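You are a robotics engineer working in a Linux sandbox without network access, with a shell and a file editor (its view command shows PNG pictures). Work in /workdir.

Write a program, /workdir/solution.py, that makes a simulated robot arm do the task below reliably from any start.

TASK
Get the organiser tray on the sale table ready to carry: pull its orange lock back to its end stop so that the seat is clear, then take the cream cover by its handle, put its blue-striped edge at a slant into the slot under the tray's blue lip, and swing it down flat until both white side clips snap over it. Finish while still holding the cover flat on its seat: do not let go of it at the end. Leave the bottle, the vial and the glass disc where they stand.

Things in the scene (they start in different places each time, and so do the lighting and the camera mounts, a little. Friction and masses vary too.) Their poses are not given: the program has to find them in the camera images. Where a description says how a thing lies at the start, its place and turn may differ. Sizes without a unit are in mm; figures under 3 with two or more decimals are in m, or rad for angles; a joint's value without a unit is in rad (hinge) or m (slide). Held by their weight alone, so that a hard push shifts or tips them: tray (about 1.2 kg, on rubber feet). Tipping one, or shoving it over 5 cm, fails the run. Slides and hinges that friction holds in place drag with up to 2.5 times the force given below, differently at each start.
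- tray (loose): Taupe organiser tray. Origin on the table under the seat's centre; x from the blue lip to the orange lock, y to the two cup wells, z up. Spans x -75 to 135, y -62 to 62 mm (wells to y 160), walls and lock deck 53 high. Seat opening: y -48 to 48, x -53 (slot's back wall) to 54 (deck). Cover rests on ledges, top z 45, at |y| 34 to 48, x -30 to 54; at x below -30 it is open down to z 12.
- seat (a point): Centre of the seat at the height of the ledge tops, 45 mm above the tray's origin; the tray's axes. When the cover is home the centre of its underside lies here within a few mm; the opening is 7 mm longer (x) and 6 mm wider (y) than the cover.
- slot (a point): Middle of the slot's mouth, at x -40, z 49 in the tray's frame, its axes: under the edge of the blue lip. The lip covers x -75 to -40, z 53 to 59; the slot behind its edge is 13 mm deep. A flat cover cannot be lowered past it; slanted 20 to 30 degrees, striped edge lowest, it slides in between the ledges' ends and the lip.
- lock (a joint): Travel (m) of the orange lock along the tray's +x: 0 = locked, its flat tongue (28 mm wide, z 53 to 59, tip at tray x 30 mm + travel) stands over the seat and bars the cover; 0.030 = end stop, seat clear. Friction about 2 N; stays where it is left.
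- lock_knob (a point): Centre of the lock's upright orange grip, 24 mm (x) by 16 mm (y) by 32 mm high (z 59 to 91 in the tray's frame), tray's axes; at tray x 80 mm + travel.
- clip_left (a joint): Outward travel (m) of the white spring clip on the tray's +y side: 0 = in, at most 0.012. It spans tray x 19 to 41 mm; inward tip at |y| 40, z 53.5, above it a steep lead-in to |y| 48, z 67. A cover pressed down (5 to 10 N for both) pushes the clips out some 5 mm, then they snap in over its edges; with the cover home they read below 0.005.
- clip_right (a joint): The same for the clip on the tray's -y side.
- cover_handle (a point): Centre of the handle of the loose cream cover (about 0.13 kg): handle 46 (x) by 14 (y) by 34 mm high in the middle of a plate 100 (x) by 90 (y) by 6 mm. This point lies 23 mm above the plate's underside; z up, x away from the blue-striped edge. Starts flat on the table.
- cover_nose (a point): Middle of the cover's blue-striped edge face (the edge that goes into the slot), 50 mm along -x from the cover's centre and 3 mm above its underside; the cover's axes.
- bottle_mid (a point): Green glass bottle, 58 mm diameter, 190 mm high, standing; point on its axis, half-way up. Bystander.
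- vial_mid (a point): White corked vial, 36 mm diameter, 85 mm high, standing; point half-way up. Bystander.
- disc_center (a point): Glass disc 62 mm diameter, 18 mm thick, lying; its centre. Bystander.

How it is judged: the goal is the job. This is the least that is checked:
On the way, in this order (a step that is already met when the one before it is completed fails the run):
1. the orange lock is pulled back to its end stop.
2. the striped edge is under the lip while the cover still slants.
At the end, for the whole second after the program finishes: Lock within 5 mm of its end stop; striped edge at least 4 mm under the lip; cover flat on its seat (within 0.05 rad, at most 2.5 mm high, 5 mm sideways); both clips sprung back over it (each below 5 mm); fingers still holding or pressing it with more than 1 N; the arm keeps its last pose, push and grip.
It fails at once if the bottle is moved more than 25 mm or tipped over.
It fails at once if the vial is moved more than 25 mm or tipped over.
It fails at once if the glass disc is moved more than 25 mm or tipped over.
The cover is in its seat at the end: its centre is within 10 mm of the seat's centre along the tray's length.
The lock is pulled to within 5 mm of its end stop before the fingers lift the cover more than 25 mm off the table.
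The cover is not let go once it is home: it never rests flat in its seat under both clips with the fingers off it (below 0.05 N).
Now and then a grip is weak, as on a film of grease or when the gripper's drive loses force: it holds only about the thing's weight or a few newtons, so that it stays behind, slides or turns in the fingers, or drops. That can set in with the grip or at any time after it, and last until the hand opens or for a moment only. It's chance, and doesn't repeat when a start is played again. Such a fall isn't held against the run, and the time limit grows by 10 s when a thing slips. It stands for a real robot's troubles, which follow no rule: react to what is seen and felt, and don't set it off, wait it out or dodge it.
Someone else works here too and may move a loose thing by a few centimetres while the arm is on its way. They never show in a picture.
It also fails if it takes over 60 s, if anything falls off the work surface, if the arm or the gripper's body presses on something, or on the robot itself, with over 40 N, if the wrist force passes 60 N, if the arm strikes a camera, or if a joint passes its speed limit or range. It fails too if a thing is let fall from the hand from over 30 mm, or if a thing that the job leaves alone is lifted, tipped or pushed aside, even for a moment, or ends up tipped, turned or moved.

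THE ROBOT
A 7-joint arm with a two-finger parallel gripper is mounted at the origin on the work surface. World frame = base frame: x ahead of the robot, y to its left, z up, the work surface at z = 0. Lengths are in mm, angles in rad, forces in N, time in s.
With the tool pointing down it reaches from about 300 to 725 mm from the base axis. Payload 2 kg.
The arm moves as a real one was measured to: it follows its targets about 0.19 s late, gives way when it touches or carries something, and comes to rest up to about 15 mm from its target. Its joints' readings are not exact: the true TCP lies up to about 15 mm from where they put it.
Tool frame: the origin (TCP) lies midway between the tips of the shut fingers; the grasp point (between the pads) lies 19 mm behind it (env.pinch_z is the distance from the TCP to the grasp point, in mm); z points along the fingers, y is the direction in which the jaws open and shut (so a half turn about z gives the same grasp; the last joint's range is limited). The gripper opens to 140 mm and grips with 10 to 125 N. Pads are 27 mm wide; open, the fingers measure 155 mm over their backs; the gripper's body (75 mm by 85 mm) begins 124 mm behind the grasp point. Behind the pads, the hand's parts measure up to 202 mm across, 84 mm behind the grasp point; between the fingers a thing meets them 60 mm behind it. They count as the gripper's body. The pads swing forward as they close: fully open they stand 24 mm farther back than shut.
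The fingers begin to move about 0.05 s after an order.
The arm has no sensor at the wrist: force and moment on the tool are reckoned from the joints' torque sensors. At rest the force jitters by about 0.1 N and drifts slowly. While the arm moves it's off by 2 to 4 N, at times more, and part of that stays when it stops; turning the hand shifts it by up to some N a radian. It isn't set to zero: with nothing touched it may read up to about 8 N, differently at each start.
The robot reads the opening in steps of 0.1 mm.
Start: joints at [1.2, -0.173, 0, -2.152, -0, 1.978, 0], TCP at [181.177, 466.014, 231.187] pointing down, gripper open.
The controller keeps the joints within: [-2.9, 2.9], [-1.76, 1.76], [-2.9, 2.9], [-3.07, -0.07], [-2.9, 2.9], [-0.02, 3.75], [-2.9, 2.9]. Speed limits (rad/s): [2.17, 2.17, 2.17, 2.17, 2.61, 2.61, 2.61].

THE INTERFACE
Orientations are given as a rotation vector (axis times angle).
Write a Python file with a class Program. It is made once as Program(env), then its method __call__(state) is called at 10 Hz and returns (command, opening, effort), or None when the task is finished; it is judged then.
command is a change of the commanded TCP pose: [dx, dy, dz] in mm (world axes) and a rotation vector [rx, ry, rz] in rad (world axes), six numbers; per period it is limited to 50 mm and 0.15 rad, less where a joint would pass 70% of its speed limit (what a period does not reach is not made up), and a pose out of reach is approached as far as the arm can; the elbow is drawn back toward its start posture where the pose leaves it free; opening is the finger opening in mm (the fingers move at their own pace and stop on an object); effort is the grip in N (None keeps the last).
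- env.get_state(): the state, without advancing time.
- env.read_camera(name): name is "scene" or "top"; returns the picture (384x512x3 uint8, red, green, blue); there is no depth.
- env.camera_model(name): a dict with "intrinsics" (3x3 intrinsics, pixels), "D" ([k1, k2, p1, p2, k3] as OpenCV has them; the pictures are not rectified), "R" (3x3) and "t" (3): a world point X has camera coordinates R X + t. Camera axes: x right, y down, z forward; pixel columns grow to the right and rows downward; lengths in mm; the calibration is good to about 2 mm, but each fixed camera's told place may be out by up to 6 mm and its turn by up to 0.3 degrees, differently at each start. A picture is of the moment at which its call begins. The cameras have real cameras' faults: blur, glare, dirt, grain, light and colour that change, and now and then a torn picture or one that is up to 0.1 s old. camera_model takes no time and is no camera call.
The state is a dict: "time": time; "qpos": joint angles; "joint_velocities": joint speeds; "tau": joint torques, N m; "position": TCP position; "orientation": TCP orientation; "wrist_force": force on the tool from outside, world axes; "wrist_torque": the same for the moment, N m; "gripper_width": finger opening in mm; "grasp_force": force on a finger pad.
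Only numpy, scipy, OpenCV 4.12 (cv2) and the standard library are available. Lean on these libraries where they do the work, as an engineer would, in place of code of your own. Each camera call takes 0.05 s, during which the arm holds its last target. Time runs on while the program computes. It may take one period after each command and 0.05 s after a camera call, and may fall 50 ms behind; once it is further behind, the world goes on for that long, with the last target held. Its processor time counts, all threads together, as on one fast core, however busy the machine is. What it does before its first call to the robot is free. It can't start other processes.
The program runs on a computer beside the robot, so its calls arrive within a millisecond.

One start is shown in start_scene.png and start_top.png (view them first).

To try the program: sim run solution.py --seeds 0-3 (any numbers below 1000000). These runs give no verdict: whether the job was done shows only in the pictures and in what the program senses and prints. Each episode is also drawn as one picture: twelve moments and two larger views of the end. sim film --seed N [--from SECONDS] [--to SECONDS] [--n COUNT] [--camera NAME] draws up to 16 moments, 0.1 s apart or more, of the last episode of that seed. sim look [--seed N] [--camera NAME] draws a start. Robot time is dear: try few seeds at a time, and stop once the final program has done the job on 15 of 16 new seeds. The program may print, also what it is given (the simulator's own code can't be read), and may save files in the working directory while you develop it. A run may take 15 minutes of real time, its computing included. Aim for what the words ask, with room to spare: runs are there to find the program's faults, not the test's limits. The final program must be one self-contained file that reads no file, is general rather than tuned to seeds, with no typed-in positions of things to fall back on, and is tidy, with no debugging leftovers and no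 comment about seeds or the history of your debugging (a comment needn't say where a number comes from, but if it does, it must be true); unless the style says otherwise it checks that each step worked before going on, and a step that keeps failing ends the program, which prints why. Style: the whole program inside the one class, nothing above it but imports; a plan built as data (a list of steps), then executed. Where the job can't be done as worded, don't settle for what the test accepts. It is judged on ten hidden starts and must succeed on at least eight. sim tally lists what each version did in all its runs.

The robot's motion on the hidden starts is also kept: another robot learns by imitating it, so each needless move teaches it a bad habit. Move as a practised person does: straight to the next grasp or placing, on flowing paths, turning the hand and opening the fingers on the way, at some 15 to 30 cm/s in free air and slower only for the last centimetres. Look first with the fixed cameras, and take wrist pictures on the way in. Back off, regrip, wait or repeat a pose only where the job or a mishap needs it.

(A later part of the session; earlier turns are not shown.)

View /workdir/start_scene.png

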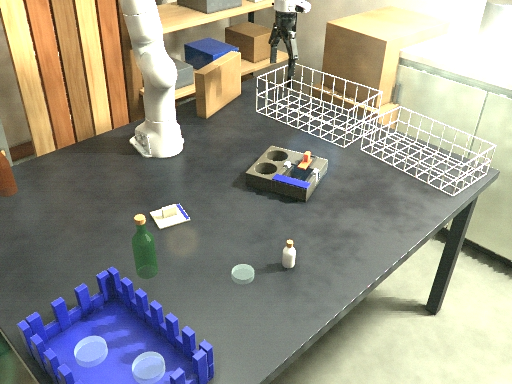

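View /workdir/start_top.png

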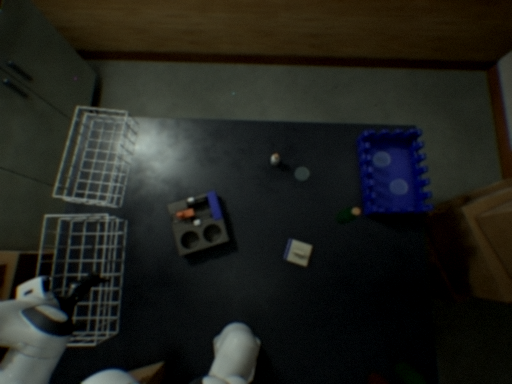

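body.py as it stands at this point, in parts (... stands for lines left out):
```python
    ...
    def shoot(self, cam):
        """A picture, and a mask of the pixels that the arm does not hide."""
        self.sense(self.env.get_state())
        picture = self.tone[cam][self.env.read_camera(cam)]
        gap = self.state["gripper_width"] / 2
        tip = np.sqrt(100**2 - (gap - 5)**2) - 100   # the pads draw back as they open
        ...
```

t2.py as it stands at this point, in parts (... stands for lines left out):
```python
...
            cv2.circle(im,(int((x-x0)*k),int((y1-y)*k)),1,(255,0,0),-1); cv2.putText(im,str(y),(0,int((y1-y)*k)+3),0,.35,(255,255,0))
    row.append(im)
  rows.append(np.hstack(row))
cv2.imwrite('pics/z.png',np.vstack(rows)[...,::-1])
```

```bash
cd /workdir; cat > head.py <<'E'
import cv2
import numpy as np
from scipy import sparse
from scipy.spatial.transform import Rotation


class Program:
    """Pulls the tray's lock back, then hooks the cover under the lip and swings it down.

    Box models of the tray, lock, cover and finger pads are matched to the fixed cameras' pictures
    all along. One Kalman filter holds their poses with the errors of the cameras and the joints,
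    so that the hand is steered relative to the things. Lengths are in mm, angles in rad.
    """

    # The plan, as (step, method, arguments). A method returns nothing when its check has passed,
    # else (what went wrong, the step to go on from).
    PLAN = [("find things", "find_things", ()),
            ("reach lock", "reach", ("lock",)),
            ("grip lock", "grip", ("lock",)),
            ("pull lock", "pull_lock", ()),
            ("reach cover", "reach", ("cover",)),
            ("grip cover", "grip", ("cover",)),
            ("carry cover", "carry_cover", ()),
            ("slide in", "slide_in", ()),
            ("swing down", "swing_down", ())]
    TRIES = 4
    TIME_LIMIT = 58.0

    # Grips, as (TCP in the thing's frame, thickness between the pads, force).
    GRIPS = {"lock": ((80, 0, 68), 16, 40), "cover": ((0, 0, 12), 14, 90)}
    OPENING = 46
    LOCK_TRAVEL = 30
    LEDGE_END = (-30, 0, 45)   # the cover slides over this edge and pivots on it
    SLANT = 0.47
    DEPTH = 21.5               # the striped edge goes this far past the ledges' ends
    CRUISE_HEIGHT = 140

    SPEED, ACCELERATION, TURN_RATE = 260.0, 600.0, 1.0
    LAG = 0.19

    # The arm's modified Denavit-Hartenberg rows (a, d, alpha), and capsules round its links
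    # (joint frame, one end, other end, radius).
    LINKS = [(0, 333, 0), (0, 0, -np.pi / 2), (0, 316, np.pi / 2), (82.5, 0, np.pi / 2),
             (-82.5, 384, -np.pi / 2), (0, 0, np.pi / 2), (88, 0, np.pi / 2)]
    ARM_BULK = [(6, (0, 0, -45), (0, 0, 170), 54), (6, (0, 0, 80), (48, 48, 80), 48),
                (5, (0, 0, 0), (88, 0, 0), 58), (5, (0, 0, -5), (0, 0, -85), 64),
                (4, (0, 85, 0), (0, 60, -170), 58), (4, (0, 25, -170), (0, 0, -280), 76),
                (3, (0, 0, -50), (0, 0, 50), 80), (2, (0, 0, -316), (82, 0, 0), 85)]
    PAD = 9   # thickness of a finger

    # Boxes as (paint, x0, x1, y0, y1, z0, z1) in each body's own frame; the lock's is the tray's at travel 0.
    BOXES = {
        "tray": [("taupe", -75, -53, -48, 48, 2, 53), ("taupe", 54, 135, -48, 48, 2, 53),
                 ("taupe", -75, 135, -62, -48, 2, 53), ("taupe", -75, 135, 48, 160, 2, 53),
                 ("hollow", -52.8, 53.8, -47.8, 47.8, 2, 12), ("hollow", 53.7, 53.9, -48, 48, 12, 53),
                 ("hollow", -53, 54, 47.7, 47.9, 12, 53),
                 ("ledge", -30, 54, -48, -34, 12, 45), ("ledge", -30, 54, 34, 48, 12, 45),
                 ("rail", 54, 135, 16, 23, 53, 58), ("rail", 54, 135, -23, -16, 53, 58),
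                 ("blue", -75, -40, -62, 62, 53, 59),
                 ("white", 19, 41, 41, 60, 53.5, 64), ("white", 19, 41, -60, -41, 53.5, 64),
                 ("white", 19, 41, -63, -60, 26, 61)],
        "lock": [("orange", 30, 100, -14, 14, 53, 59), ("orange", 68, 92, -8, 8, 59, 91)],
        "cover": [("cream", -50, 50, -45, 45, 0, 6), ("stripe", -48.5, -39, -45, 45, 6, 6.3),
                  ("handle", -23, 23, -7, 7, 6, 40)]}
    WELLS = ((-17.5, 110.5, 38), (78.5, 110.5, 38))   # x, y, radius
    PAINT = {"table": (75, 75, 80), "taupe": (115, 108, 95), "rail": (110, 103, 90), "ledge": (80, 76, 68),
             "hollow": (45, 43, 40), "well": (45, 43, 40), "blue": (65, 70, 200), "white": (235, 235, 235),
             "orange": (235, 130, 70), "cream": (225, 220, 195), "handle": (215, 210, 185),
             "stripe": (85, 85, 190), "black": (25, 25, 25)}

    CAMERAS = ("scene", "top")
    BLUR = {"scene": 0.25, "top": 1.0}   # pixels
    GAMMA = {"scene": 1.2, "top": 1.6}
    SUB = 4                              # rendered samples along a pixel's side
    GOOD_FIT = {"tray": 0.5, "lock": 0.5, "cover": 0.6, "hand": 0.45}

    # Standard deviations, on six axes (shift, turn) in a body's own frame unless single.
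    CAMERA_ERROR = (4, 4, 4, 0.003, 0.003, 0.003)
    JOINT_ERROR = 0.007
    HAND_DRIFT = (0.4, 0.4, 0.4, 0.001, 0.001, 0.001)   # per 100 mm moved
    PICTURE_AGE = 0.04
    LYING = (10, 10, 0, 0, 0, 0.1)
    FIT_ERROR = {"tray": (0.6, 0.6, 0.6, 0.01, 0.01, 0.005), "lock": (1.5, 2, 2, 0.02, 0.02, 0.02),
                 "cover": (0.7, 0.7, 0.7, 0.012, 0.012, 0.01), "hand": (2, 2, 2, 0.03, 0.03, 0.05)}
    # How far a body may slip or be pushed between two pictures.
    SLACK = {"tray": (4, 4, 0, 0, 0, 0.03), "lock": (4, 0, 0, 0, 0, 0), "cover": (4, 4, 0, 0, 0, 0.06),
             "held": (4, 0, 6, 0, 0.12, 0), "hand": (0, 0, 0, 0, 0, 0)}

    def __init__(self, env):
        cv2.setNumThreads(1)
        self.build_models()
        self.tone = {cam: 255 * np.linspace(0, 1, 256, dtype=np.float32)**g for cam, g in self.GAMMA.items()}
        self.env = env
        self.K, self.est = {}, {name: np.eye(4) for name in ("tray", "lock", "cover", "hand")}
        for cam in self.CAMERAS:
            model = env.camera_model(cam)
            self.K[cam] = np.array(model["intrinsics"])
            self.est[cam] = np.linalg.inv(np.vstack([np.c_[model["R"], model["t"]], (0, 0, 0, 1)]))
        self.parent = {"lock": "tray"}
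        self.offsets = np.zeros(7)
        self.block = {name: slice(6 * i, 6 * i + 6) for i, name in enumerate(self.est)}
        self.block["joints"] = slice(36, 43)
        self.cov = np.zeros((43, 43))
        self.loosen("joints", [self.JOINT_ERROR] * 7)
        self.loosen("hand", (1, 1, 1, 0.003, 0.003, 0.003))
        self.loosen("lock", (2, 0, 0, 0, 0, 0))
        for cam in self.CAMERAS:
            self.loosen(cam, self.CAMERA_ERROR)
        self.misses = dict.fromkeys(self.est, 0)
        self.looks = 0
        self.opening, self.effort = self.OPENING, 40
        self.script = None

    def __call__(self, state):
        if self.script is None:
            self.reading = self.reference = self.commanded = self.pose(state["position"], state["orientation"])
            self.history = [(state["time"], self.reference)]
            self.bias, self.tare = np.zeros(6), np.array(state["wrist_force"])
            self.script = self.execute()
        self.sense(state)
        if state["time"] > self.TIME_LIMIT + self.extra_time:
            print("Stopped: out of time.")
            return None
        return next(self.script, None)

    def execute(self):
        """Runs the plan."""
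        names = [step[0] for step in self.PLAN]
        failures = dict.fromkeys(names, 0)
        index = 0
        while index < len(self.PLAN):
            self.step, method, arguments = self.PLAN[index]
            trouble = yield from getattr(self, method)(*arguments)
            if trouble is None:
                index += 1
                continue
            why, resume = trouble
            failures[self.step] += 1
            print(f"{self.state['time']:.1f} s, {self.step}: {why}")
            if resume is None or failures[self.step] >= self.TRIES:
                print(f"Stopped: '{self.step}' cannot be completed.")
                return
            index = names.index(resume)
        print(f"Done after {self.state['time']:.1f} s: the cover is home and held.")

    extra_time = 0

E
cat > tail.py <<'E'
    def refind(self, cam, view, name):
        """Searches round the last known place for a thing that has been moved on the table."""
        T = self.where(name)
        found, score = self.search(name, {cam: view}, self.apply(T, self.OUTLINE[name][0])[:2], 72,
                                   self.heading(T) + np.radians(np.arange(-24, 25, 8)))
        if score < 0.35:
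            return False
        saved = dict(self.est), self.cov.copy()
        self.place(name, found, self.LYING)
        if self.observe(cam, view, name):
            return True
        self.est, self.cov = saved
        return False

    def look(self, cam=None):
        """Takes one picture and follows everything that shows in it."""
        self.looks += 1
        cam = cam or ("top" if self.looks % 3 == 0 else "scene")
        view = self.shoot(cam)
        for name in ("tray", "lock", "cover") + (("hand",) if cam == "scene" else ()):
            found = self.observe(cam, view, name)
            if found is False and name in self.OUTLINE and name not in self.parent:
                found = self.refind(cam, view, name)
            if found is not None:
                self.misses[name] = 0 if found else self.misses[name] + 1

    # ------------------------------------------------------------------ motion

    def force(self):
        return self.state["wrist_force"] - self.tare

    def as_read(self, hand):
        """What the arm will read when the hand is truly at this pose."""
        error = self.screws @ self.offsets
        return np.linalg.inv(self.pose(error[:3], error[3:])) @ hand @ np.linalg.inv(self.est["hand"])

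    def gap(self, A, B):
        """Shift and turn, in world axes, from pose B to pose A."""
        return np.r_[A[:3, 3] - B[:3, 3], Rotation.from_matrix(A[:3, :3] @ B[:3, :3].T).as_rotvec()]

    def moved(self, T, change):
        """A pose shifted and turned in world axes."""
        return self.pose(T[:3, 3] + change[:3], change[3:]) @ self.pose(-T[:3, 3]) @ T

    def period(self):
        """Time since the last command."""
        return float(np.clip(self.env.get_state()["time"] - self.history[-1][0] + 0.1, 0.1, 0.2))

    def servo(self, reference, give=0.0, push=(0, 0, 0)):
        """The command that follows a reference pose despite the joints' friction.

        In contact the hand gives way by `give` mm for each newton that differs from the wanted push.
        """
        times = [t for t, _ in self.history]
        past = np.array([self.gap(T, self.reading) for _, T in self.history])
        error = np.array([np.interp(self.state["time"] - self.LAG, times, axis) for axis in past.T])
        error[:3] += give * (self.force() + push)
        self.error = error
        limit = np.array([25, 25, 35, 0.06, 0.06, 0.06])
        self.bias = np.clip(self.bias + self.KI * self.period() * error, -limit, limit)
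        change = self.gap(self.moved(reference, self.bias + self.KP * error), self.commanded)
        change /= max(1, np.linalg.norm(change[:3]) / 49, np.linalg.norm(change[3:]) / 0.149)
        self.reference, self.commanded = reference, self.moved(self.commanded, change)
        self.history = self.history[-4:] + [(self.env.get_state()["time"] + 0.1, reference)]
        return change, self.opening, self.effort

    KI, KP = 2.2, 0.4

    def joint_seven(self, position, turn):
        """Roughly the last joint's angle once the hand has gone to a position and turned about the vertical."""
        (x0, y0), (x1, y1) = self.reading[:2, 3], position[:2]
        return self.state["qpos"][6] + np.arctan2(y1, x1) - np.arctan2(y0, x0) - turn

    def turn_to(self, goal):
        """The shortest turn about the vertical to the goal's heading that the last joint's range allows."""
        turn = (self.heading(goal) - self.heading(self.reference) + np.pi) % (2 * np.pi) - np.pi
        return min(turn + 2 * np.pi * np.arange(-1, 2),
                   key=lambda t: abs(t) + 100 * max(0, abs(self.joint_seven(goal[:3, 3], t)) - 2.6))

    def travel(self, aim, height, entry, tolerance, trouble=lambda: None):
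        """Arcs over to the pose aim(), which may change on the way, and comes down on it from above.

        The last `entry` mm are only begun when the hand is within `tolerance` sideways.
        Returns what went wrong, if anything.
        """
        start, goal = self.reference, self.as_read(aim())
        turn = self.turn_to(goal)
        u = np.linspace(0, 1, 201)
        weights = np.array([c * u**k * (1 - u)**(5 - k) for k, c in enumerate((1, 5, 10, 10, 5, 1))]).T
        blend = np.clip((u - 0.14) / 0.68, 0, 1)
        blend = (blend + blend * blend * (3 - 2 * blend)) / 2
        at, speed, deadline = 0.0, 0.0, self.state["time"] + 10
        while self.state["time"] < deadline:
            if at > 0.55 or self.state["time"] > self.shot_time + 0.22:
                self.look()
            if (why := trouble()) is not None:
                return why
            dt, latest = self.period(), self.as_read(aim())
            miss = self.gap(latest, self.reading)
            shift = self.gap(latest, goal)
            if np.linalg.norm(shift[:3]) > 10 and -miss[2] < entry + 10 and at > 0.7:
                return "the goal has moved"
            goal = self.moved(goal, shift / max(1, np.linalg.norm(shift[:3]) / (100 * dt)))
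            a, b = start[:3, 3], goal[:3, 3]
            above_a, above_b = (*a[:2], max(a[2], height)), (*b[:2], max(b[2] + 70, height))
            path = weights @ np.array([a, above_a, above_a, above_b, above_b, b])
            rest = self.gap(goal, self.pose(turn=(0, 0, turn)) @ start)[3:]
            angle = np.hypot(turn, np.linalg.norm(rest))
            way = np.r_[0, np.cumsum(np.hypot(np.linalg.norm(np.diff(path, axis=0), axis=1),
                                              np.diff(blend) * angle * self.SPEED / self.TURN_RATE * 0.8))]
            done = np.interp(at, u, way)
            left = way[-1] - done
            if -miss[2] > entry + 8 or at < 0.7:
                self.tare = np.array(self.state["wrist_force"])
            elif self.force()[2] > 7:
                return None if -miss[2] < 5 else "met something on the way down"
            if left < 0.01 and abs(miss[2]) < 2.5:
                return None
            speed = min(self.SPEED, speed + self.ACCELERATION * dt, 22 + 2.2 * left)
            advance = speed * dt
            if left > entry - 1 and np.linalg.norm(miss[:2]) > tolerance:
                advance = min(advance, max(0, left - entry))
            at = np.interp(done + advance, way, u)
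            share = np.interp(at, u, blend)
            reference = self.pose(turn=share * rest) @ self.pose(turn=(0, 0, share * turn)) @ start
            reference[:3, 3] = [np.interp(at, u, axis) for axis in path.T]
            yield self.servo(reference)
        return "the arm did not get there"

    def glide(self, aim, seconds, give=0.0, push=lambda s: (0, 0, 0), until=lambda: False):
        """Follows aim(s) as s eases from 0 to 1, blending in from the present reference.

        Stops early once until() holds, and returns whether it did.
        """
        offset, progress = self.gap(self.reference, self.as_read(aim(0))), 0.0
        while progress < 1:
            self.look()
            if until():
                return True
            progress = min(1, progress + self.period() / seconds)
            s = (progress + progress * progress * (3 - 2 * progress)) / 2
            yield self.servo(self.moved(self.as_read(aim(s)), (1 - s) * offset), give, push(s))
        return until()

    # ------------------------------------------------------------------- steps

    def relative(self, name, other):
        return np.linalg.inv(self.where(other)) @ self.where(name)

    def hand_for(self, cover):
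        """The hand's pose that puts the held cover at a pose in the tray's frame."""
        return self.where("tray") @ cover @ np.linalg.inv(self.est["cover"])

    def slanted(self, slant, depth, lift):
        """The cover's pose in the tray's frame: its edge `depth` past the ledges' ends, `lift` clear of them."""
        return self.pose(self.LEDGE_END, (0, -slant, 0)) @ self.pose((50 - depth, 0, lift))

    def seating(self):
        """The cover's slant, depth, lift (see slanted) and sideways offset as now estimated."""
        T = self.relative("cover", "tray")
        x, y, z = self.apply(np.linalg.inv(T), self.LEDGE_END)
        return np.arcsin(T[2, 0]), x + 50, -z, -y

    def find_things(self):
        for name in ("tray", "cover"):
            views = {cam: self.shoot(cam) for cam in self.CAMERAS}
            for cam in ("top", "scene"):
                T, score = self.search(name, {cam: views[cam]}, (520, -40), 340, np.radians(np.arange(0, 360, 12)))
                if score > 0.5:
                    break
            if name == "cover":   # nearly square, so both cameras vote on which edge is striped
                yaws = self.heading(T) + np.radians([a + b for a in range(0, 360, 90) for b in (-4, 4)])
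                T, _ = self.search(name, views, T[:2, 3], 24, yaws)
            self.place(name, T, self.LYING)
            found = [self.observe(c, views[c], name) for c in ("top", "scene", "top", "scene")]
            if not any(found):
                yield self.servo(self.reference)
                return f"the {name} is not to be seen", "find things"

    def reach(self, name):
        """Brings the open fingers down on both sides of the lock's knob or the cover's handle."""
        def effort(grasp):
            goal = self.where(name) @ grasp
            turn = self.turn_to(goal)
            seven = self.joint_seven(goal[:3, 3], turn)
            if name == "lock":
                return abs(turn) + max(0, abs(seven) - 2) * 10
            seat = self.where("tray")
            onward = (self.heading(seat) - self.heading(self.where(name)) + np.pi) % (2 * np.pi) - np.pi
            ends = [(t, self.joint_seven(seat[:3, 3], turn + t)) for t in onward + 2 * np.pi * np.arange(-1, 2)]
            return abs(turn) + min(abs(t) + 100 * max(0, abs(q) - 2.5) for t, q in ends) + 10 * max(0, abs(seven) - 2.5)

        point, _, self.effort = self.GRIPS[name]
        self.grasp = min((self.pose(point, (np.pi, 0, 0)), self.pose(point, (0, np.pi, 0))), key=effort)
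        self.opening = self.OPENING
        while self.state["gripper_width"] < 24:
            yield self.servo(self.reference)
        why = yield from self.travel(lambda: self.where(name) @ self.grasp, self.CRUISE_HEIGHT, 30, 7)
        if why:
            return why, f"reach {name}"

    def grip(self, name):
        thickness = self.GRIPS[name][1]
        self.opening = 0
        for _ in range(8):
            width = self.state["gripper_width"]
            yield self.servo(self.reference, give=0.5)
            if width < self.OPENING - 5 and width - self.state["gripper_width"] < 3:
                break
        if abs(self.state["gripper_width"] - thickness) > 3:
            return f"the fingers closed to {self.state['gripper_width']:.0f} mm", f"reach {name}"
        # The pads have centred the thing between them.
        inside, free = np.linalg.inv(self.grasp), np.inf
        if name == "lock":
            self.loosen("tray", (0.3, 0.5, 0, 0, 0, 0.003))
            self.constrain("hand", "lock", self.grasp, (free, 0.7, free, free, free, free))
            return None
        self.loosen("cover", (0.5, 4, 0, 0, 0, 0.04))
        self.constrain("cover", "hand", inside, (free, 0.3, free, free, free, 0.004))
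        self.look("scene")
        self.attach_cover()
        self.loosen("cover", (0.3, 0.3, 0.3, 0.02, 0.005, 0))
        self.constrain("cover", "hand", inside, (free, 0.3, free, 0.004, free, free))

    def pull_lock(self):
        start, first = self.relative("hand", "tray"), self.est["lock"][0, 3]
        stroke = self.LOCK_TRAVEL - first + 4
        came = 0.0

        def at_stop():
            nonlocal came
            step = self.relative("hand", "tray")[0, 3] - start[0, 3] - came
            came += step
            self.est["lock"][0, 3] = min(self.est["lock"][0, 3] + step, self.LOCK_TRAVEL)
            self.loosen("lock", (1, 0, 0, 0, 0, 0))
            return came > stroke - 7 and -self.force() @ self.where("tray")[:3, 0] > 8

        def aim(s):
            return self.where("tray") @ self.pose((s * stroke, 0, 0)) @ start

        if not (yield from self.glide(aim, 0.9, give=0.3, until=at_stop)):
            yield from self.glide(lambda s: aim(1), 0.3, give=0.3, until=at_stop)
        if self.est["lock"][0, 3] < self.LOCK_TRAVEL - 3:
            return f"the lock has only come {self.est['lock'][0, 3]:.0f} mm", "reach lock"

    def cover_trouble(self):
        if self.state["gripper_width"] < 8 or self.misses["cover"] >= 3:
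            return "the cover has slipped out"

    def carry_cover(self):
        why = yield from self.travel(lambda: self.hand_for(self.slanted(self.SLANT, -2, 4)), self.CRUISE_HEIGHT,
                                     10, 2, self.cover_trouble)
        if why:
            return why, None

    def slide_in(self):
        def aim(s):
            return self.hand_for(self.slanted(self.SLANT, -2 + s * (self.DEPTH + 2), 3 - 1.5 * s))

        yield from self.glide(aim, 0.8, give=0.6)
        yield from self.glide(lambda s: aim(1), 0.6, give=0.6, until=lambda: self.seating()[1] > self.DEPTH - 3)
        if self.seating()[1] < self.DEPTH - 5:
            return "blocked", None

    def swing_down(self):
        def aim(s):
            return self.hand_for(self.slanted((1 - s) * self.SLANT, self.DEPTH, 1 - s))

        yield from self.glide(aim, 1.2, give=0.6, push=lambda s: (0, 0, -10 * s))
        yield from self.glide(lambda s: aim(1), 1.0, give=0.6, push=lambda s: (0, 0, -10 - 6 * s))
        print(self.seating())
E
python3 - <<'E'
v=open('vis.py').read()
v=v[v.index('    # ---------------------------------------------------------------- geometry'):]
v=v.replace('''    @staticmethod
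    def adjoint''','''    @staticmethod
    def heading(T):
        return np.arctan2(-T[0, 1], T[1, 1]) if T[2, 2] > 0 else np.arctan2(T[0, 1], -T[1, 1])

    @staticmethod
    def adjoint''')
v=v.replace("np.zeros(6), 0.0, None","np.zeros(6), None")
v=v.replace('''        painted = A @ np.array([self.PAINT[p[1]] for p in patches], np.float32)
        likeness = (painted * y).sum() / np.sqrt((painted**2).sum() * (y**2).sum() + 1)
        self.dbg = (window, used, y, miss, share, colours, patches)
''','').replace(", likeness\n","\n")
a=v.index("                label, _, patches, _ = self.render(cam, {name: T, "); b=v.index("                template = self.features(overhead")
v=v[:a]+'''                drawn = self.paint(cam, {name: T, "lock": T @ self.est["lock"]} if name == "tray" else {name: T}, window)
'''+v[b:]
v=v.replace('''    @staticmethod
    def smooth''','''    def paint(self, cam, bodies, window):
        """A picture of bodies in their nominal colours."""
        label, _, patches, _ = self.render(cam, bodies, window)
        paints = np.array([self.PAINT[p[1]] for p in patches], np.float32)
        return cv2.resize(np.take(paints, label, 0), None, fx=1 / self.SUB, fy=1 / self.SUB, interpolation=cv2.INTER_AREA)

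    @staticmethod
    def smooth''')
v=v.replace('''        cell, (half, level) = 4.0, {"tray": (160, 53), "cover": (76, 6)}[name]
        middle = np.array({"tray": (30, 49, 0), "cover": (0, 0, 0)}[name], float)
''','''        middle, half, level = self.OUTLINE[name]
        cell, middle = 4.0, np.array(middle, float)
''').replace("        self.scores = scores\n","")
h=open('head.py').read().replace('''    PAINT = {''','''    OUTLINE = {"tray": ((30, 49, 0), 160, 53), "cover": ((0, 0, 0), 76, 6)}   # middle, radius, top's height
    PAINT = {''')
b=open('body.py').read().replace('''        picture = self.tone''','''        self.shot_time = self.state["time"]
        picture = self.tone''')
open('solution.py','w').write(h+v+'\n'+b+'\n'+open('tail.py').read())
E
cat > devtail.py <<'E'

Base=Program
import pickle,time,os
class Program(Base):
    def __init__(s,env):
        s.L=[];s.O=[];s.pics=[];s.raw=env
        class E:
            get_state=staticmethod(env.get_state); camera_model=staticmethod(env.camera_model)
            @staticmethod
            def read_camera(c):
                s.last=env.read_camera(c); return s.last
        Base.__init__(s,E)
    def shoot(s,cam):
        v=Base.shoot(s,cam)
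        s.pics.append(dict(cam=cam,img=s.last,seen=np.packbits(v[1]>0),state=s.state,step=s.step,faces=s.faces['hand'])); return v
    def fit(s,*a):
        r=Base.fit(s,*a); s.q=r[2]; s.ev=r; return r
    def observe(s,cam,view,name):
        r=Base.observe(s,cam,view,name)
        s.O.append((s.state['time'],cam,name,r,s.q))
        s.pics[-1].update(est={k:v.copy() for k,v in s.est.items()},w={n:s.where(n).copy() for n in('tray','lock','cover','hand')},cov=s.cov.copy(),off=s.offsets.copy(),parent=dict(s.parent))
        s.pics[-1].setdefault('q',{})[name]=s.q
        return r
    def __call__(s,st):
        t=time.process_time(); r=None
        try: r=Base.__call__(s,st)
        except Exception:
            import traceback; print(traceback.format_exc())
        s.L.append(dict(t=st['time'],step=s.step,state=st,ref=s.reference,err=getattr(s,'error',np.zeros(6)),bias=s.bias,F=s.force(),seat=s.seating(),lock=s.est['lock'][0,3],cpu=time.process_time()-t,
            w={n:s.where(n).copy() for n in('tray','lock','cover','hand')},reading=s.reading,cmd=r,inhand=s.relative('cover','hand')))
        if r is None:
            s.shoot('scene'); s.pics[-1].update({k:v for k,v in s.pics[-2].items() if k in('est','w')},q={})
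            n='data/r_%d_%d.pkl'%(time.time_ns(),os.getpid()); pickle.dump(dict(L=s.L,O=s.O,pics=s.pics,K=s.K,cams={c:s.raw.camera_model(c) for c in s.K}),open(n,'wb')); print(n)
        return r
E
cat > go.sh <<'E'
#!/bin/bash
cd /workdir; cat solution.py devtail.py $2 > dev.py; sim run dev.py --seeds $1 > run.log; python3 - <<'F'
import re,os
t=open('run.log').read()
for blk in re.split(r'(?m)^(?=seed \d+: )',t):
    m=re.match(r'seed (\d+): ',blk); n=re.search(r'data/r_\d+_\d+.pkl',blk)
    if m and n: os.rename(n[0],'data/run%s.pkl'%m[1])
print(re.sub(r'\s*data/r_\S+|  printed:\n|\(forces smoothed.*?\)','',t))
F
E
chmod +x go.sh
cat > show.py <<'E'
import pickle,sys,numpy as np
from solution import Program as P
np.set_printoptions(precision=1,suppress=True,linewidth=250,formatter={'float':lambda x:'%5.1f'%x})
d=pickle.load(open(f'data/run{sys.argv[1]}.pkl','rb'))
t0,t1=(float(sys.argv[2]),float(sys.argv[3])) if len(sys.argv)>2 else (0,99)
k=np.array([1,1,1,57.3,57.3,57.3])
L=d['L']
for i,l in enumerate(L):
    if not t0<=l['t']<=t1: continue
    nt=L[i+1]['t'] if i+1<len(L) else 99
    q=' '.join(f"{o[1][0]}{o[2][0]}{'--' if o[4] is None else '%02d'%(o[4]*100)}" for o in d['O'] if l['t']-1e-6<=o[0]<nt-1e-6)
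    R=l['w']['tray'][:3,:3]
    x='seat %s'%(np.array(l['seat'])*[57.3,1,1,1])+' ih %s'%(np.r_[l['inhand'][:3,3],np.degrees(np.arcsin(l['inhand'][2,0]))]) if l['step'][:3] in('car','sli','swi','pre') else 'lock %.1f he %s'%(l['lock'],l['w']['hand'][:3,3]-l['reading'][:3,3])
    print('%5.2f %-7s'%(l['t'],l['step'][:7]),np.round(l['state']['position']).astype(int),'e',np.r_[l['err'][:3]@R,l['err'][3:]@R]*k,'F',l['F']@R,'w%.0f g%.0f'%(l['state']['gripper_width'],l['state']['grasp_force']),x,'%dms'%(l['cpu']*1e3),q)
E
cat > over.py <<'E'
import pickle,sys,numpy as np,cv2
from solution import Program
d=pickle.load(open(f'data/run{sys.argv[1]}.pkl','rb'))
t0,t1=float(sys.argv[2]),float(sys.argv[3]); cam=sys.argv[4] if len(sys.argv)>4 else 'scene'
P=Program.__new__(Program);P.build_models();P.K=d['K']
ps=[p for p in d['pics'] if t0<=p['state']['time']<=t1 and p['cam']==cam and 'est' in p]
ps=[ps[i] for i in np.unique(np.linspace(0,len(ps)-1,12).round().astype(int))]
ims=[]
for p in ps:
    P.est=p['est'];P.faces['hand']=p['faces']
    u,v=P.pixels(cam,p['w']['hand'],(0,0,0)).astype(int); u=np.clip(u,55,457);v=np.clip(v,55,330)
    win=(u-55,v-55,u+55,v+45)
    im=cv2.resize(p['img'][win[1]:win[3],win[0]:win[2]],None,fx=4,fy=4,interpolation=cv2.INTER_CUBIC)
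    lab,_,pa,_=P.render(cam,p['w'],win)
    body=np.array([{None:0,'tray':1,'lock':2,'cover':3,'hand':4}[x[0]] for x in pa])[lab]
    seen=np.unpackbits(p['seen']).reshape(384,512)[win[1]:win[3],win[0]:win[2]].repeat(4,0).repeat(4,1)
    e=(body!=np.roll(body,1,0))|(body!=np.roll(body,1,1)); im[e]=(0,255,0)
    e=(seen!=np.roll(seen,1,0))|(seen!=np.roll(seen,1,1)); im[e]=(255,0,0)
    cv2.putText(im,'%.2f '%p['state']['time']+' '.join('%s%.2f'%(k[0],v) for k,v in p['q'].items() if v is not None),(3,16),0,.55,(255,255,0),2)
    ims.append(im)
while len(ims)%4: ims.append(ims[0]*0)
cv2.imwrite('pics/z.png',np.vstack([np.hstack(ims[i:i+4]) for i in range(0,len(ims),4)])[...,::-1])
E
./go.sh 1; python3 show.py 1; python3 over.py 1 1.5 30
```

```text
seed 1: ran (18.62 s, 0.62 s of it while the program computed)
  peaks : {'wrist_N': 21.72, 'joint_speed': 0.38}
    10.3 s, grip cover: the fingers closed to 11 mm
    12.5 s, grip cover: the fingers closed to 11 mm
    14.8 s, grip cover: the fingers closed to 11 mm
    17.2 s, grip cover: the fingers closed to 11 mm
    Stopped: 'grip cover' cannot be completed.
seed 1 drawn, picture: /workdir/pics/film_28_1.png
1 run

 0.00 reach l [181 465 230] e [  0.0   0.0  -0.0  -0.0   0.0   0.0] F [  0.0   0.0   0.0] w140 g0 lock 0.0 he [  0.0   0.0   0.0] 569ms tt90 st79 tt90 st79 tc88 sc92 tc88 sc92
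 0.82 reach l [181 465 230] e [-12.4 -11.8  -3.2  -0.0  -0.0   1.2] F [  0.0   0.0   0.0] w130 g0 lock 0.9 he [  0.0   0.0   0.0] 48ms st77 sl91 sc92 sh22
 0.97 reach l [188 460 228] e [ -8.2  -9.2  -1.7  -0.3  -0.1   0.8] F [  0.0   0.0   0.0] w93 g0 lock 0.9 he [  0.0   0.0   0.0] 2ms 
 1.07 reach l [205 450 224] e [ -3.1  -5.1  -0.6  -0.5  -0.3   0.1] F [  0.0   0.0   0.0] w68 g0 lock 1.3 he [  0.0   0.0   0.0] 58ms st80 sl87 sc93 sh25
 1.23 reach l [244 429 217] e [  6.3   3.6   0.4  -0.7  -0.1   0.6] F [  0.0   0.0   0.0] w46 g0 lock 1.3 he [  0.0   0.0   0.0] 2ms 
 1.32 reach l [267 416 213] e [  8.1   5.0  -0.2  -0.6   0.1   0.7] F [  0.0   0.0   0.0] w46 g0 lock 1.9 he [  0.0   0.0   0.0] 29ms tt91 tl92 tc88
 1.48 reach l [296 399 207] e [  6.7   2.6  -0.8  -0.4   0.4   0.8] F [  0.0   0.0   0.0] w46 g0 lock 1.9 he [  0.0   0.0   0.0] 2ms 
 1.57 reach l [312 391 203] e [  1.6  -1.9  -1.5  -0.2   0.4   0.4] F [  0.0   0.0   0.0] w46 g0 lock 2.1 he [  0.0   0.0   0.0] 61ms st80 sl87 sc93 sh23
 1.73 reach l [338 376 193] e [ -2.0  -6.4   0.2  -0.0   0.4   0.1] F [  0.0   0.0   0.0] w46 g0 lock 2.1 he [  0.0   0.0   0.0] 2ms 
 1.82 reach l [358 364 187] e [ -2.8  -8.5   1.4   0.0   0.4  -0.1] F [  0.0   0.0   0.0] w46 g0 lock 2.2 he [  0.0   0.0   0.0] 44ms st79 sl87 sc93 sh41
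 1.98 reach l [395 342 179] e [  2.6  -5.2   1.7   0.2  -0.1  -0.1] F [  0.0   0.0   0.0] w46 g0 lock 2.3 he [  0.0   0.0   0.0] 30ms tt91 tl92 tc88
 2.12 reach l [430 323 173] e [  5.9  -2.8  -0.2   0.4  -0.6   0.0] F [  0.0   0.0   0.0] w46 g0 lock 2.4 he [  0.0   0.0   0.0] 44ms st79 sl88 sc92 sh26
 2.27 reach l [462 307 166] e [  3.9  -2.6  -2.0   0.3  -0.6   0.1] F [  0.0   0.0   0.0] w46 g0 lock 2.4 he [ -2.8  -0.4  -2.4] 58ms st79 sl87 sc93 sh53
 2.42 reach l [491 294 157] e [ -0.7  -3.6  -2.5   0.1  -0.3   0.0] F [  0.0   0.0   0.0] w46 g0 lock 2.5 he [ -2.8  -0.3  -2.4] 26ms tt91 tl91 tc87
 2.58 reach l [523 280 147] e [ -3.6  -4.7  -1.9  -0.1  -0.0  -0.0] F [  0.0   0.0   0.0] w46 g0 lock 2.5 he [ -2.9  -0.1  -2.5] 59ms st78 sl87 sc92 sh27
 2.73 reach l [557 262 134] e [ -2.1  -3.7  -1.5  -0.2   0.0   0.1] F [  0.0   0.0   0.0] w46 g0 lock 2.5 he [ -3.0  -0.0  -2.6] 57ms st78 sl89 sc92 sh29
 2.88 reach l [585 245 118] e [  4.1  -0.4  -0.1  -0.2  -0.3   0.1] F [  0.0   0.0   0.0] w46 g0 lock 2.7 he [ -3.0   0.0  -2.7] 27ms tt90 tl95 tc87
 3.02 reach l [602 235 102] e [  7.7   3.2   2.3  -0.3  -0.5  -0.3] F [ -0.4   0.1   0.2] w46 g0 lock 2.7 he [ -3.9  -0.8  -2.8] 58ms st75 sl81 sc93 sh70
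 3.17 reach l [607 237  92] e [  5.8   5.8   8.3  -0.5  -0.5  -0.6] F [  0.3   0.3  -0.1] w46 g0 lock 2.8 he [ -5.1   0.5  -2.4] 58ms st74 sl80 sc92 sh59
 3.33 reach l [607 243  88] e [ -2.3   4.7   2.7  -0.3  -0.3  -1.0] F [  0.9   0.8   0.3] w46 g0 lock 2.9 he [ -5.1   0.4  -2.5] 28ms tt90 tl96 tc87
 3.48 reach l [609 246  84] e [ -6.2   4.4  -3.5  -0.0  -0.1  -1.1] F [  1.3   0.7   0.8] w46 g0 lock 2.9 he [ -5.3   0.3  -2.6] 59ms st73 sl86 sc92 sh69
 3.62 reach l [611 243  79] e [ -3.4   4.8  -5.0   0.1   0.0  -0.8] F [  1.2  -0.3  -0.3] w46 g0 lock 2.9 he [ -6.0   0.8  -3.2] 60ms st74 sl84 sc92 sh71
 3.77 grip lo [612 238  73] e [  2.0   3.8  -2.1  -0.0   0.1  -0.4] F [  1.7  -0.1  -1.3] w46 g0 lock 3.0 he [ -6.1   0.7  -3.3] 28ms tt92 tl98 tc87
 3.92 grip lo [612 236  68] e [  3.2   2.3   2.2  -0.1   0.2  -0.3] F [  1.4  -0.0  -0.9] w36 g0 lock 3.0 he [ -6.1   0.7  -3.2] 1ms 
 4.03 grip lo [611 237  68] e [  0.3   4.3   6.7  -0.2   0.4  -0.2] F [ -2.0   6.1   6.3] w15 g40 lock 3.0 he [ -6.1   0.7  -3.2] 1ms 
 4.12 pull lo [611 237  68] e [  1.0   1.9   3.6  -0.2   0.4   0.3] F [ -0.6   2.3   0.7] w15 g39 lock 2.4 he [ -7.2   1.7  -4.7] 62ms st75 sl64 sc94 sh54
 4.28 pull lo [611 237  68] e [  0.9   1.7   3.2  -0.2   0.5   0.4] F [ -0.7   1.6  -0.5] w15 g39 lock 2.4 he [ -7.0   1.6  -4.9] 60ms st77 sl70 sc92 sh57
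 4.42 pull lo [611 237  68] e [  3.4   1.7   3.2  -0.2   0.2   0.3] F [ -2.6   2.0  -0.4] w15 g39 lock 3.4 he [ -7.1   1.6  -5.1] 24ms tt92 tl97 tc87
 4.58 pull lo [610 239  68] e [  6.0   1.4   2.8  -0.1  -0.1   0.3] F [ -3.4   1.6  -0.9] w15 g39 lock 5.7 he [ -7.0   1.4  -5.4] 61ms st77 sl64 sc92 sh53
 4.72 pull lo [608 246  68] e [  4.9   1.2   2.3   0.0  -0.1   0.2] F [ -3.6   1.6  -0.8] w15 g39 lock 13.2 he [ -6.9   1.3  -5.6] 60ms st75 sl60 sc92 sh59
 4.88 pull lo [605 254  68] e [  2.5   0.5   2.2   0.1  -0.0   0.1] F [ -4.1   0.3   0.3] w15 g39 lock 25.4 he [ -6.9   1.3  -5.6] 28ms tt87 tl96 tc87
 5.03 pull lo [603 261  68] e [  0.7   0.0   1.5   0.3  -0.0   0.1] F [ -4.4  -0.3  -0.6] w15 g39 lock 29.3 he [ -6.8   1.0  -5.9] 59ms st76 sl70 sc93 sh67
 5.17 pull lo [601 265  68] e [  0.3  -0.0   1.5   0.3  -0.1  -0.0] F [ -4.0   0.9   0.7] w15 g39 lock 30.0 he [ -6.9   0.9  -6.1] 59ms st75 sl63 sc92 sh65
 5.33 reach c [601 265  68] e [  2.0  -0.3   1.4   0.3  -0.2  -0.1] F [ -4.2   1.5   1.4] w15 g39 lock 30.0 he [ -6.9   0.9  -6.1] 1ms 
 5.42 reach c [600 267  68] e [  0.6  -0.5   1.6   0.3  -0.0  -0.2] F [ -0.7   0.5  -0.1] w22 g0 lock 30.0 he [ -6.9   0.9  -6.1] 1ms 
 5.53 reach c [599 273  69] e [ -5.6   0.2   0.8   0.4   0.2  -0.5] F [  0.0   0.0   0.0] w45 g0 lock 32.3 he [ -7.0   1.0  -6.2] 30ms tt89 tl96 tc87
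 5.67 reach c [599 280  71] e [-12.3   1.8  -1.0   0.6   0.5  -0.8] F [  0.0   0.0   0.0] w46 g0 lock 32.3 he [ -7.0   1.0  -6.2] 2ms 
 5.78 reach c [601 280  74] e [-12.3   4.2   1.4   0.8   0.6  -0.6] F [  0.0   0.0   0.0] w46 g0 lock 32.1 he [ -6.9   1.1  -6.3] 58ms st76 sl84 sc93 sh80
 5.92 reach c [604 274  86] e [ -7.1   6.8   5.4   0.9   0.5  -0.2] F [  0.0   0.0   0.0] w46 g0 lock 32.1 he [ -6.8   1.2  -6.3] 2ms 
 6.03 reach c [605 264  98] e [ -6.1   9.3   5.7   0.7   0.5   0.1] F [  0.0   0.0   0.0] w46 g0 lock 32.0 he [ -6.8   1.6  -6.3] 57ms st76 sl82 sc93 sh61
 6.17 reach c [605 241 119] e [ -2.7  12.7  -1.8   0.6   0.4  -0.5] F [  0.0   0.0   0.0] w46 g0 lock 32.0 he [ -6.6   1.9  -6.3] 2ms 
 6.28 reach c [603 224 128] e [ -1.2  12.6  -6.6   0.5   0.3  -0.9] F [  0.0   0.0   0.0] w46 g0 lock 32.0 he [ -6.4   2.0  -6.3] 29ms tt92 tl-- tc87
 6.42 reach c [592 195 133] e [  1.2   5.6  -7.1  -0.1   0.1  -1.1] F [  0.0   0.0   0.0] w46 g0 lock 32.0 he [ -6.2   2.2  -6.1] 2ms 
 6.53 reach c [583 177 132] e [  0.2  -0.5  -4.6  -0.8   0.0  -0.8] F [  0.0   0.0   0.0] w46 g0 lock 31.7 he [ -6.1   2.0  -5.6] 61ms st78 sl91 sc92 sh71
 6.67 reach c [572 150 130] e [ -0.0  -6.8  -0.4  -1.4   0.0  -0.5] F [  0.0   0.0   0.0] w46 g0 lock 31.7 he [ -6.0   2.2  -5.5] 2ms 
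 6.78 reach c [568 134 130] e [ -1.2  -6.0   1.0  -1.2   0.1  -0.2] F [  0.0   0.0   0.0] w46 g0 lock 31.6 he [ -6.1   2.4  -5.6] 56ms st76 sl90 sc92 sh69
 6.92 reach c [566 106 131] e [  0.2  -3.2   1.1  -0.6   0.0  -0.2] F [  0.0   0.0   0.0] w46 g0 lock 31.6 he [ -5.9   2.8  -5.6] 1ms 
 7.03 reach c [565  89 133] e [ -0.2  -1.1   0.1  -0.3   0.1  -0.0] F [  0.0   0.0   0.0] w46 g0 lock 31.5 he [ -5.8   3.0  -5.6] 23ms tt79 tl-- tc87
 7.17 reach c [560  60 135] e [  1.3  -1.1  -1.2  -0.1   0.1  -0.1] F [  0.0   0.0   0.0] w46 g0 lock 31.5 he [ -5.5   3.3  -5.5] 1ms 
 7.28 reach c [556  42 136] e [  0.3  -1.0  -1.7  -0.1   0.1  -0.0] F [  0.0   0.0   0.0] w46 g0 lock 31.4 he [ -5.5   3.2  -5.2] 59ms st79 sl90 sc92 sh89
 7.42 reach c [550  14 135] e [  0.6  -2.2  -1.2  -0.1   0.1  -0.1] F [  0.0   0.0   0.0] w46 g0 lock 31.4 he [ -5.3   3.5  -5.1] 2ms 
 7.53 reach c [546  -3 135] e [ -0.8  -1.8  -0.7  -0.0   0.1   0.0] F [  0.0   0.0   0.0] w46 g0 lock 31.3 he [ -5.2   3.7  -5.3] 60ms st79 sl90 sc92 sh71
 7.67 reach c [541 -32 133] e [ -0.2  -2.0   0.1   0.0   0.1  -0.1] F [  0.0   0.0   0.0] w46 g0 lock 31.4 he [ -4.9   4.0  -5.2] 23ms tt90 tl88 tc86
 7.83 reach c [536 -59 133] e [ -1.6  -0.8   0.1   0.1   0.1  -0.4] F [  0.0   0.0   0.0] w46 g0 lock 31.3 he [ -4.6   4.2  -5.2] 56ms st80 sl89 sc92 sh39
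 7.97 reach c [531 -86 132] e [ -2.2   0.0  -0.2   0.1   0.1  -0.5] F [  0.0   0.0   0.0] w46 g0 lock 31.3 he [ -5.3   3.0  -4.6] 59ms st80 sl89 sc92 sh59
 8.12 reach c [ 526 -115  131] e [ -1.8  -0.4  -1.1   0.2   0.0  -0.3] F [  0.0   0.0   0.0] w46 g0 lock 31.4 he [ -5.0   3.4  -4.6] 33ms tt91 tl89 tc87
 8.28 reach c [ 519 -144  131] e [ -1.8  -2.9  -3.5   0.3  -0.1  -0.2] F [  0.0   0.0   0.0] w46 g0 lock 31.4 he [ -5.8   3.4  -4.7] 56ms st80 sl89 sc91 sh72
 8.43 reach c [ 512 -172  130] e [ -2.1  -5.4  -5.3   0.3  -0.3  -0.3] F [  0.0   0.0   0.0] w46 g0 lock 31.3 he [ -6.6   3.6  -5.1] 61ms st80 sl89 sc91 sh71
 8.57 reach c [ 505 -200  124] e [ -3.4  -8.2  -4.3   0.2  -0.5  -0.4] F [  0.0   0.0   0.0] w46 g0 lock 31.4 he [ -6.4   4.1  -5.1] 25ms tt90 tl89 tc71
 8.72 reach c [ 501 -226  117] e [ -5.2  -7.3  -2.6   0.1  -0.4  -0.4] F [  0.0   0.0   0.0] w46 g0 lock 31.4 he [ -6.5   3.7  -4.5] 54ms st79 sl89 sc90 sh76
 8.88 reach c [ 500 -251  107] e [ -5.1  -3.5  -1.5   0.1  -0.1  -0.3] F [  0.0   0.0   0.0] w46 g0 lock 31.3 he [ -6.2   4.5  -4.7] 55ms st80 sl88 sc90 sh53
 9.03 reach c [ 500 -277   92] e [ -3.6   0.2  -3.6   0.2  -0.0   0.0] F [  0.0   0.0   0.0] w46 g0 lock 31.4 he [ -6.0   4.8  -4.7] 26ms tt90 tl90 tc--
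 9.18 reach c [ 497 -299   70] e [  2.6  -1.9  -3.8  -0.2  -0.2   1.8] F [  0.0   0.0   0.0] w46 g0 lock 31.4 he [ -5.7   5.5  -4.8] 59ms st80 sl89 sc90 sh83
 9.32 reach c [ 495 -307   48] e [  6.0  -4.5   2.5  -0.8  -0.2   2.5] F [  2.2   0.1  -0.4] w46 g0 lock 31.3 he [ -5.4   4.3  -4.4] 62ms st80 sl89 sc82 sh82
 9.47 reach c [ 497 -306   32] e [  4.9  -1.3   4.9  -0.8  -0.2   1.8] F [  1.1  -0.2  -0.8] w46 g0 lock 31.4 he [ -5.5   4.3  -4.4] 28ms tt90 tl89 tc--
 9.62 reach c [ 500 -302   23] e [  3.3   3.5   3.5  -0.6  -0.1   0.7] F [  1.6  -0.5   0.1] w46 g0 lock 31.3 he [ -5.5   3.8  -4.4] 57ms st80 sl89 sc78 sh66
 9.78 reach c [ 502 -300   19] e [  2.0   5.6   0.5  -0.2  -0.0   0.1] F [  2.0  -0.1   0.8] w46 g0 lock 31.3 he [ -5.5   3.7  -4.6] 57ms st80 sl88 sc72 sh57
 9.93 grip co [ 500 -300   17] e [  3.6   4.0   0.2  -0.0  -0.0   0.1] F [  1.9   0.2   0.2] w46 g0 lock 31.3 he [ -5.5   3.7  -4.6] 25ms tt90 tl89 tc--
10.07 grip co [ 498 -301   15] e [  3.8   1.2   1.9   0.1   0.1   0.3] F [  1.4  -0.1  -0.1] w36 g0 lock 31.3 he [ -5.5   3.8  -4.6] 1ms 
10.18 grip co [ 498 -301   14] e [  4.7   2.8   8.4   0.1   0.2   0.4] F [  3.7   3.9  11.3] w12 g51 lock 31.3 he [ -5.5   3.8  -4.6] 1ms 
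10.28 reach c [ 499 -300   15] e [  2.0   2.6   1.6   0.4   0.2   0.3] F [  0.7  -0.1  -1.4] w11 g88 lock 31.3 he [ -5.5   3.8  -4.6] 2ms 
10.38 reach c [ 499 -298   14] e [  0.1   3.1   2.5   0.4   0.4   0.2] F [  0.6  -0.2  -0.5] w21 g0 lock 31.3 he [ -5.5   3.8  -4.6] 1ms 
10.47 reach c [ 499 -297   14] e [ -0.7   3.5   2.5   0.4   0.4   0.0] F [  0.0   0.0   0.0] w45 g0 lock 31.3 he [ -5.3   3.4  -4.6] 60ms st79 sl88 sc73 sh50
10.62 reach c [ 499 -297   14] e [ -0.4   2.9   2.2   0.3   0.4  -0.3] F [  0.0   0.0   0.0] w46 g0 lock 31.3 he [ -5.3   3.4  -4.6] 2ms 
10.72 reach c [ 499 -300   17] e [  1.9   2.6   4.5   0.4   0.0  -0.5] F [  0.0   0.0   0.0] w46 g0 lock 31.3 he [ -5.2   3.1  -4.6] 61ms st79 sl89 sc78 sh58
10.88 reach c [ 503 -304   32] e [  6.7   4.6   6.8   0.8  -0.9  -0.5] F [  0.0   0.0   0.0] w46 g0 lock 31.3 he [ -5.1   3.0  -4.7] 2ms 
10.97 reach c [ 502 -303   49] e [  5.4   4.0  10.5   0.7  -0.8  -0.5] F [  0.0   0.0   0.0] w46 g0 lock 31.3 he [ -5.0   3.0  -4.8] 26ms tt90 tl89 tc--
11.12 reach c [ 501 -298   90] e [  1.4   4.5   6.4   0.8  -0.4  -0.3] F [  0.0   0.0   0.0] w46 g0 lock 31.3 he [ -4.5   3.1  -4.7] 62ms st79 sl88 sc89 sh63
11.28 reach c [ 499 -293  124] e [ -0.9   3.6  -7.7   1.2  -0.2  -0.0] F [  0.0   0.0   0.0] w46 g0 lock 31.3 he [ -4.1   3.2  -4.8] 42ms st77 sl90 sc84 sh65
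11.43 reach c [ 494 -288  121] e [ -5.2  -0.3 -28.8   1.0   0.3   0.4] F [  0.0   0.0   0.0] w46 g0 lock 31.3 he [ -4.1   3.2  -4.7] 26ms tt91 tl90 tc--
11.57 reach c [ 487 -287   87] e [ -8.6  -6.2 -23.4  -0.2   0.7   0.5] F [  0.0   0.0   0.0] w46 g0 lock 31.3 he [ -4.2   3.3  -4.5] 55ms st79 sl87 sc93 sh59
11.72 reach c [ 485 -290   47] e [ -6.5  -8.4  -2.2  -1.2   0.5   0.4] F [ -0.3   0.2  -1.3] w46 g0 lock 31.2 he [ -4.3   3.3  -4.2] 59ms st80 sl84 sc92 sh78
11.88 reach c [ 487 -293   17] e [ -2.7  -7.5  15.3  -1.6   0.0   0.2] F [ -1.0   0.3  -1.5] w46 g0 lock 31.3 he [ -4.6   3.4  -4.1] 25ms tt91 tl90 tc--
12.03 reach c [ 493 -295   13] e [  1.2  -3.2  10.8  -1.1  -0.4   0.1] F [ -0.9  -0.2   0.0] w46 g0 lock 31.3 he [ -4.9   3.1  -3.9] 59ms st79 sl85 sc80 sh74
12.18 grip co [ 494 -296   13] e [  2.4  -1.6   4.2  -0.7  -0.4   0.1] F [ -0.7   0.4  -0.5] w46 g0 lock 31.2 he [ -4.9   2.8  -3.9] 55ms st79 sl89 sc78 sh66
12.32 grip co [ 497 -296   15] e [  2.4  -2.2   1.3  -0.3  -0.3   0.0] F [ -1.0   0.5   0.0] w36 g0 lock 31.2 he [ -4.9   2.8  -3.9] 1ms 
12.43 grip co [ 499 -295   15] e [  2.2   0.3   3.1  -0.1  -0.3  -0.1] F [ -0.4   4.0   5.2] w12 g49 lock 31.2 he [ -4.9   2.8  -3.9] 1ms 
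12.53 reach c [ 500 -295   16] e [  2.2  -0.5  -0.2   0.0  -0.3  -0.1] F [ -0.5   1.1  -1.0] w11 g88 lock 31.2 he [ -4.9   2.8  -3.9] 1ms 
12.62 reach c [ 500 -294   16] e [  1.4   0.3  -0.0   0.1  -0.2  -0.1] F [ -0.4   0.8   0.8] w21 g0 lock 31.2 he [ -4.9   2.8  -3.9] 1ms 
12.72 reach c [ 501 -293   16] e [  0.9   0.7   0.1   0.2  -0.1  -0.1] F [  0.0   0.0   0.0] w45 g0 lock 31.3 he [ -4.9   2.8  -3.9] 24ms tt91 tl90 tc--
12.88 reach c [ 501 -292   16] e [  0.5   1.2   0.2   0.3  -0.0  -0.1] F [  0.0   0.0   0.0] w46 g0 lock 31.3 he [ -4.9   2.8  -3.9] 1ms 
12.97 reach c [ 502 -293   17] e [  1.4   2.1   4.0   0.4  -0.1  -0.1] F [  0.0   0.0   0.0] w46 g0 lock 31.2 he [ -5.0   2.8  -4.1] 55ms st79 sl88 sc76 sh57
13.12 reach c [ 506 -294   29] e [  3.4   5.1   9.1   0.8  -0.3  -0.1] F [  0.0   0.0   0.0] w46 g0 lock 31.2 he [ -4.9   2.8  -4.2] 1ms 
13.22 reach c [ 506 -293   46] e [  2.8   6.1  12.8   0.8   0.0  -0.2] F [  0.0   0.0   0.0] w46 g0 lock 31.2 he [ -4.6   2.8  -4.0] 55ms st79 sl87 sc86 sh75
13.38 reach c [ 508 -293   89] e [  2.7   7.7   6.9   0.9   0.3  -0.4] F [  0.0   0.0   0.0] w46 g0 lock 31.2 he [ -4.3   2.7  -4.1] 24ms tt91 tl90 tc--
13.53 reach c [ 506 -292  125] e [  1.5   5.9  -8.8   1.2  -0.0  -0.4] F [  0.0   0.0   0.0] w46 g0 lock 31.2 he [ -3.9   2.9  -4.2] 62ms st80 sl88 sc92 sh61
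13.68 reach c [ 499 -289  121] e [ -2.9   0.1 -29.7   0.8   0.2  -0.1] F [  0.0   0.0   0.0] w46 g0 lock 31.2 he [ -3.8   3.0  -4.0] 61ms st79 sl89 sc91 sh61
13.82 reach c [ 491 -287   86] e [ -7.9  -6.5 -23.0  -0.3   0.8   0.0] F [  0.0   0.0   0.0] w46 g0 lock 31.2 he [ -4.1   3.1  -3.9] 26ms tt91 tl89 tc--
13.97 reach c [ 489 -288   46] e [ -7.4  -7.9  -1.0  -1.0   0.8   0.0] F [  0.3   0.9  -0.1] w46 g0 lock 31.2 he [ -4.3   3.0  -3.6] 43ms st79 sl89 sc87 sh79
14.12 reach c [ 492 -290   16] e [ -4.1  -6.1  16.1  -1.2   0.5  -0.1] F [ -0.3   0.7  -0.5] w46 g0 lock 31.2 he [ -4.7   3.0  -3.7] 59ms st79 sl88 sc82 sh61
14.28 reach c [ 498 -293   13] e [  0.3  -1.5  10.2  -0.7  -0.1  -0.1] F [ -0.1   0.5   1.0] w46 g0 lock 31.2 he [ -4.8   3.1  -3.8] 24ms tt91 tl90 tc--
14.43 grip co [ 500 -294   14] e [  2.2   0.1   3.9  -0.4  -0.2  -0.1] F [  0.1   1.0   0.3] w46 g0 lock 31.2 he [ -4.9   3.0  -4.0] 61ms st79 sl88 sc73 sh53
14.57 grip co [ 500 -294   14] e [  3.0   0.1   1.7  -0.3  -0.2   0.0] F [  0.3   1.1   0.2] w36 g0 lock 31.2 he [ -4.9   3.0  -4.0] 1ms 
14.68 grip co [ 500 -295   15] e [  3.7   1.6   4.6  -0.3  -0.2   0.1] F [  1.3   3.6   6.8] w12 g50 lock 31.2 he [ -4.9   3.0  -4.0] 1ms 
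14.78 reach c [ 500 -295   15] e [  3.3   0.1   0.4  -0.2  -0.3   0.1] F [ -0.2   0.7  -1.5] w11 g88 lock 31.2 he [ -4.9   3.0  -4.0] 1ms 
14.88 reach c [ 500 -294   15] e [  2.6   0.2   0.7  -0.1  -0.2   0.1] F [  0.2   0.8   0.1] w21 g0 lock 31.2 he [ -4.9   3.0  -4.0] 1ms 
14.97 reach c [ 501 -293   15] e [  2.2   0.6   0.8  -0.1  -0.1   0.1] F [  0.0   0.0   0.0] w45 g0 lock 31.2 he [ -4.9   2.9  -4.2] 62ms st80 sl89 sc72 sh53
15.12 reach c [ 501 -293   15] e [  1.7   1.2   0.8  -0.0  -0.1   0.0] F [  0.0   0.0   0.0] w46 g0 lock 31.2 he [ -4.9   2.9  -4.2] 2ms 
15.22 reach c [ 502 -293   17] e [  2.4   2.3   3.8   0.1  -0.2   0.0] F [  0.0   0.0   0.0] w46 g0 lock 31.2 he [ -4.9   2.9  -4.2] 26ms tt91 tl90 tc--
15.38 reach c [ 505 -294   31] e [  4.4   4.7   7.5   0.7  -0.6   0.0] F [  0.0   0.0   0.0] w46 g0 lock 31.2 he [ -4.8   2.9  -4.3] 2ms 
15.47 reach c [ 505 -293   48] e [  3.0   4.5  11.0   0.7  -0.4   0.1] F [  0.0   0.0   0.0] w46 g0 lock 31.2 he [ -4.5   2.9  -4.0] 47ms st78 sl89 sc81 sh76
15.62 reach c [ 505 -291   90] e [  1.2   5.4   5.7   0.9   0.0   0.0] F [  0.0   0.0   0.0] w46 g0 lock 31.2 he [ -4.0   2.9  -4.1] 46ms st79 sl89 sc90 sh63
15.78 reach c [ 503 -290  125] e [ -0.9   4.2  -9.0   1.3  -0.1  -0.1] F [  0.0   0.0   0.0] w46 g0 lock 31.2 he [ -3.8   2.9  -4.1] 27ms tt91 tl90 tc--
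15.93 reach c [ 497 -288  121] e [ -4.5  -1.0 -29.5   0.8   0.1  -0.1] F [  0.0   0.0   0.0] w46 g0 lock 31.2 he [ -3.7   3.0  -4.1] 69ms st79 sl88 sc91 sh59
16.07 reach c [ 491 -287   86] e [ -7.8  -6.8 -22.9  -0.3   0.7  -0.0] F [  0.0   0.0   0.0] w46 g0 lock 31.1 he [ -3.8   3.1  -3.8] 47ms st79 sl89 sc90 sh62
16.23 reach c [ 491 -288   45] e [ -6.9  -7.4  -0.8  -0.9   0.9   0.0] F [  0.6  -0.7  -1.1] w46 g0 lock 31.2 he [ -4.2   3.1  -3.7] 29ms tt91 tl90 tc--
16.38 reach c [ 494 -291   15] e [ -3.8  -5.1  16.4  -1.0   0.6  -0.0] F [ -0.3  -0.9  -2.0] w46 g0 lock 31.1 he [ -4.6   3.2  -3.9] 64ms st79 sl88 sc74 sh56
16.52 reach c [ 499 -293   13] e [  0.4  -0.8  10.5  -0.5   0.1  -0.1] F [  0.7  -0.8  -0.8] w46 g0 lock 31.1 he [ -4.9   3.1  -4.1] 62ms st79 sl88 sc75 sh51
16.68 reach c [ 501 -294   13] e [  1.9   0.3   4.1  -0.3  -0.1  -0.0] F [  1.0  -0.4  -0.7] w46 g0 lock 31.1 he [ -4.9   3.1  -4.1] 27ms tt91 tl89 tc--
16.82 grip co [ 501 -295   14] e [  2.8   0.0   1.3  -0.2  -0.2   0.0] F [  1.0  -0.2  -0.8] w46 g0 lock 31.1 he [ -5.0   3.1  -4.2] 44ms st79 sl88 sc75 sh50
16.98 grip co [ 501 -295   15] e [  3.0  -0.0   0.8  -0.2  -0.2   0.1] F [  1.0  -0.2  -1.0] w36 g0 lock 31.1 he [ -5.0   3.1  -4.2] 1ms 
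17.07 grip co [ 502 -295   15] e [  3.9   2.0   3.6  -0.2  -0.2   0.1] F [  3.0   3.2   5.1] w12 g50 lock 31.1 he [ -5.0   3.1  -4.2] 2ms 
17.18 grip co [ 502 -294   16] e [  3.9   2.0   3.6  -0.2  -0.2   0.1] F [  0.7  -0.7  -2.2] w11 g88 lock 31.1 he [ -5.0   3.1  -4.3] 0ms
```

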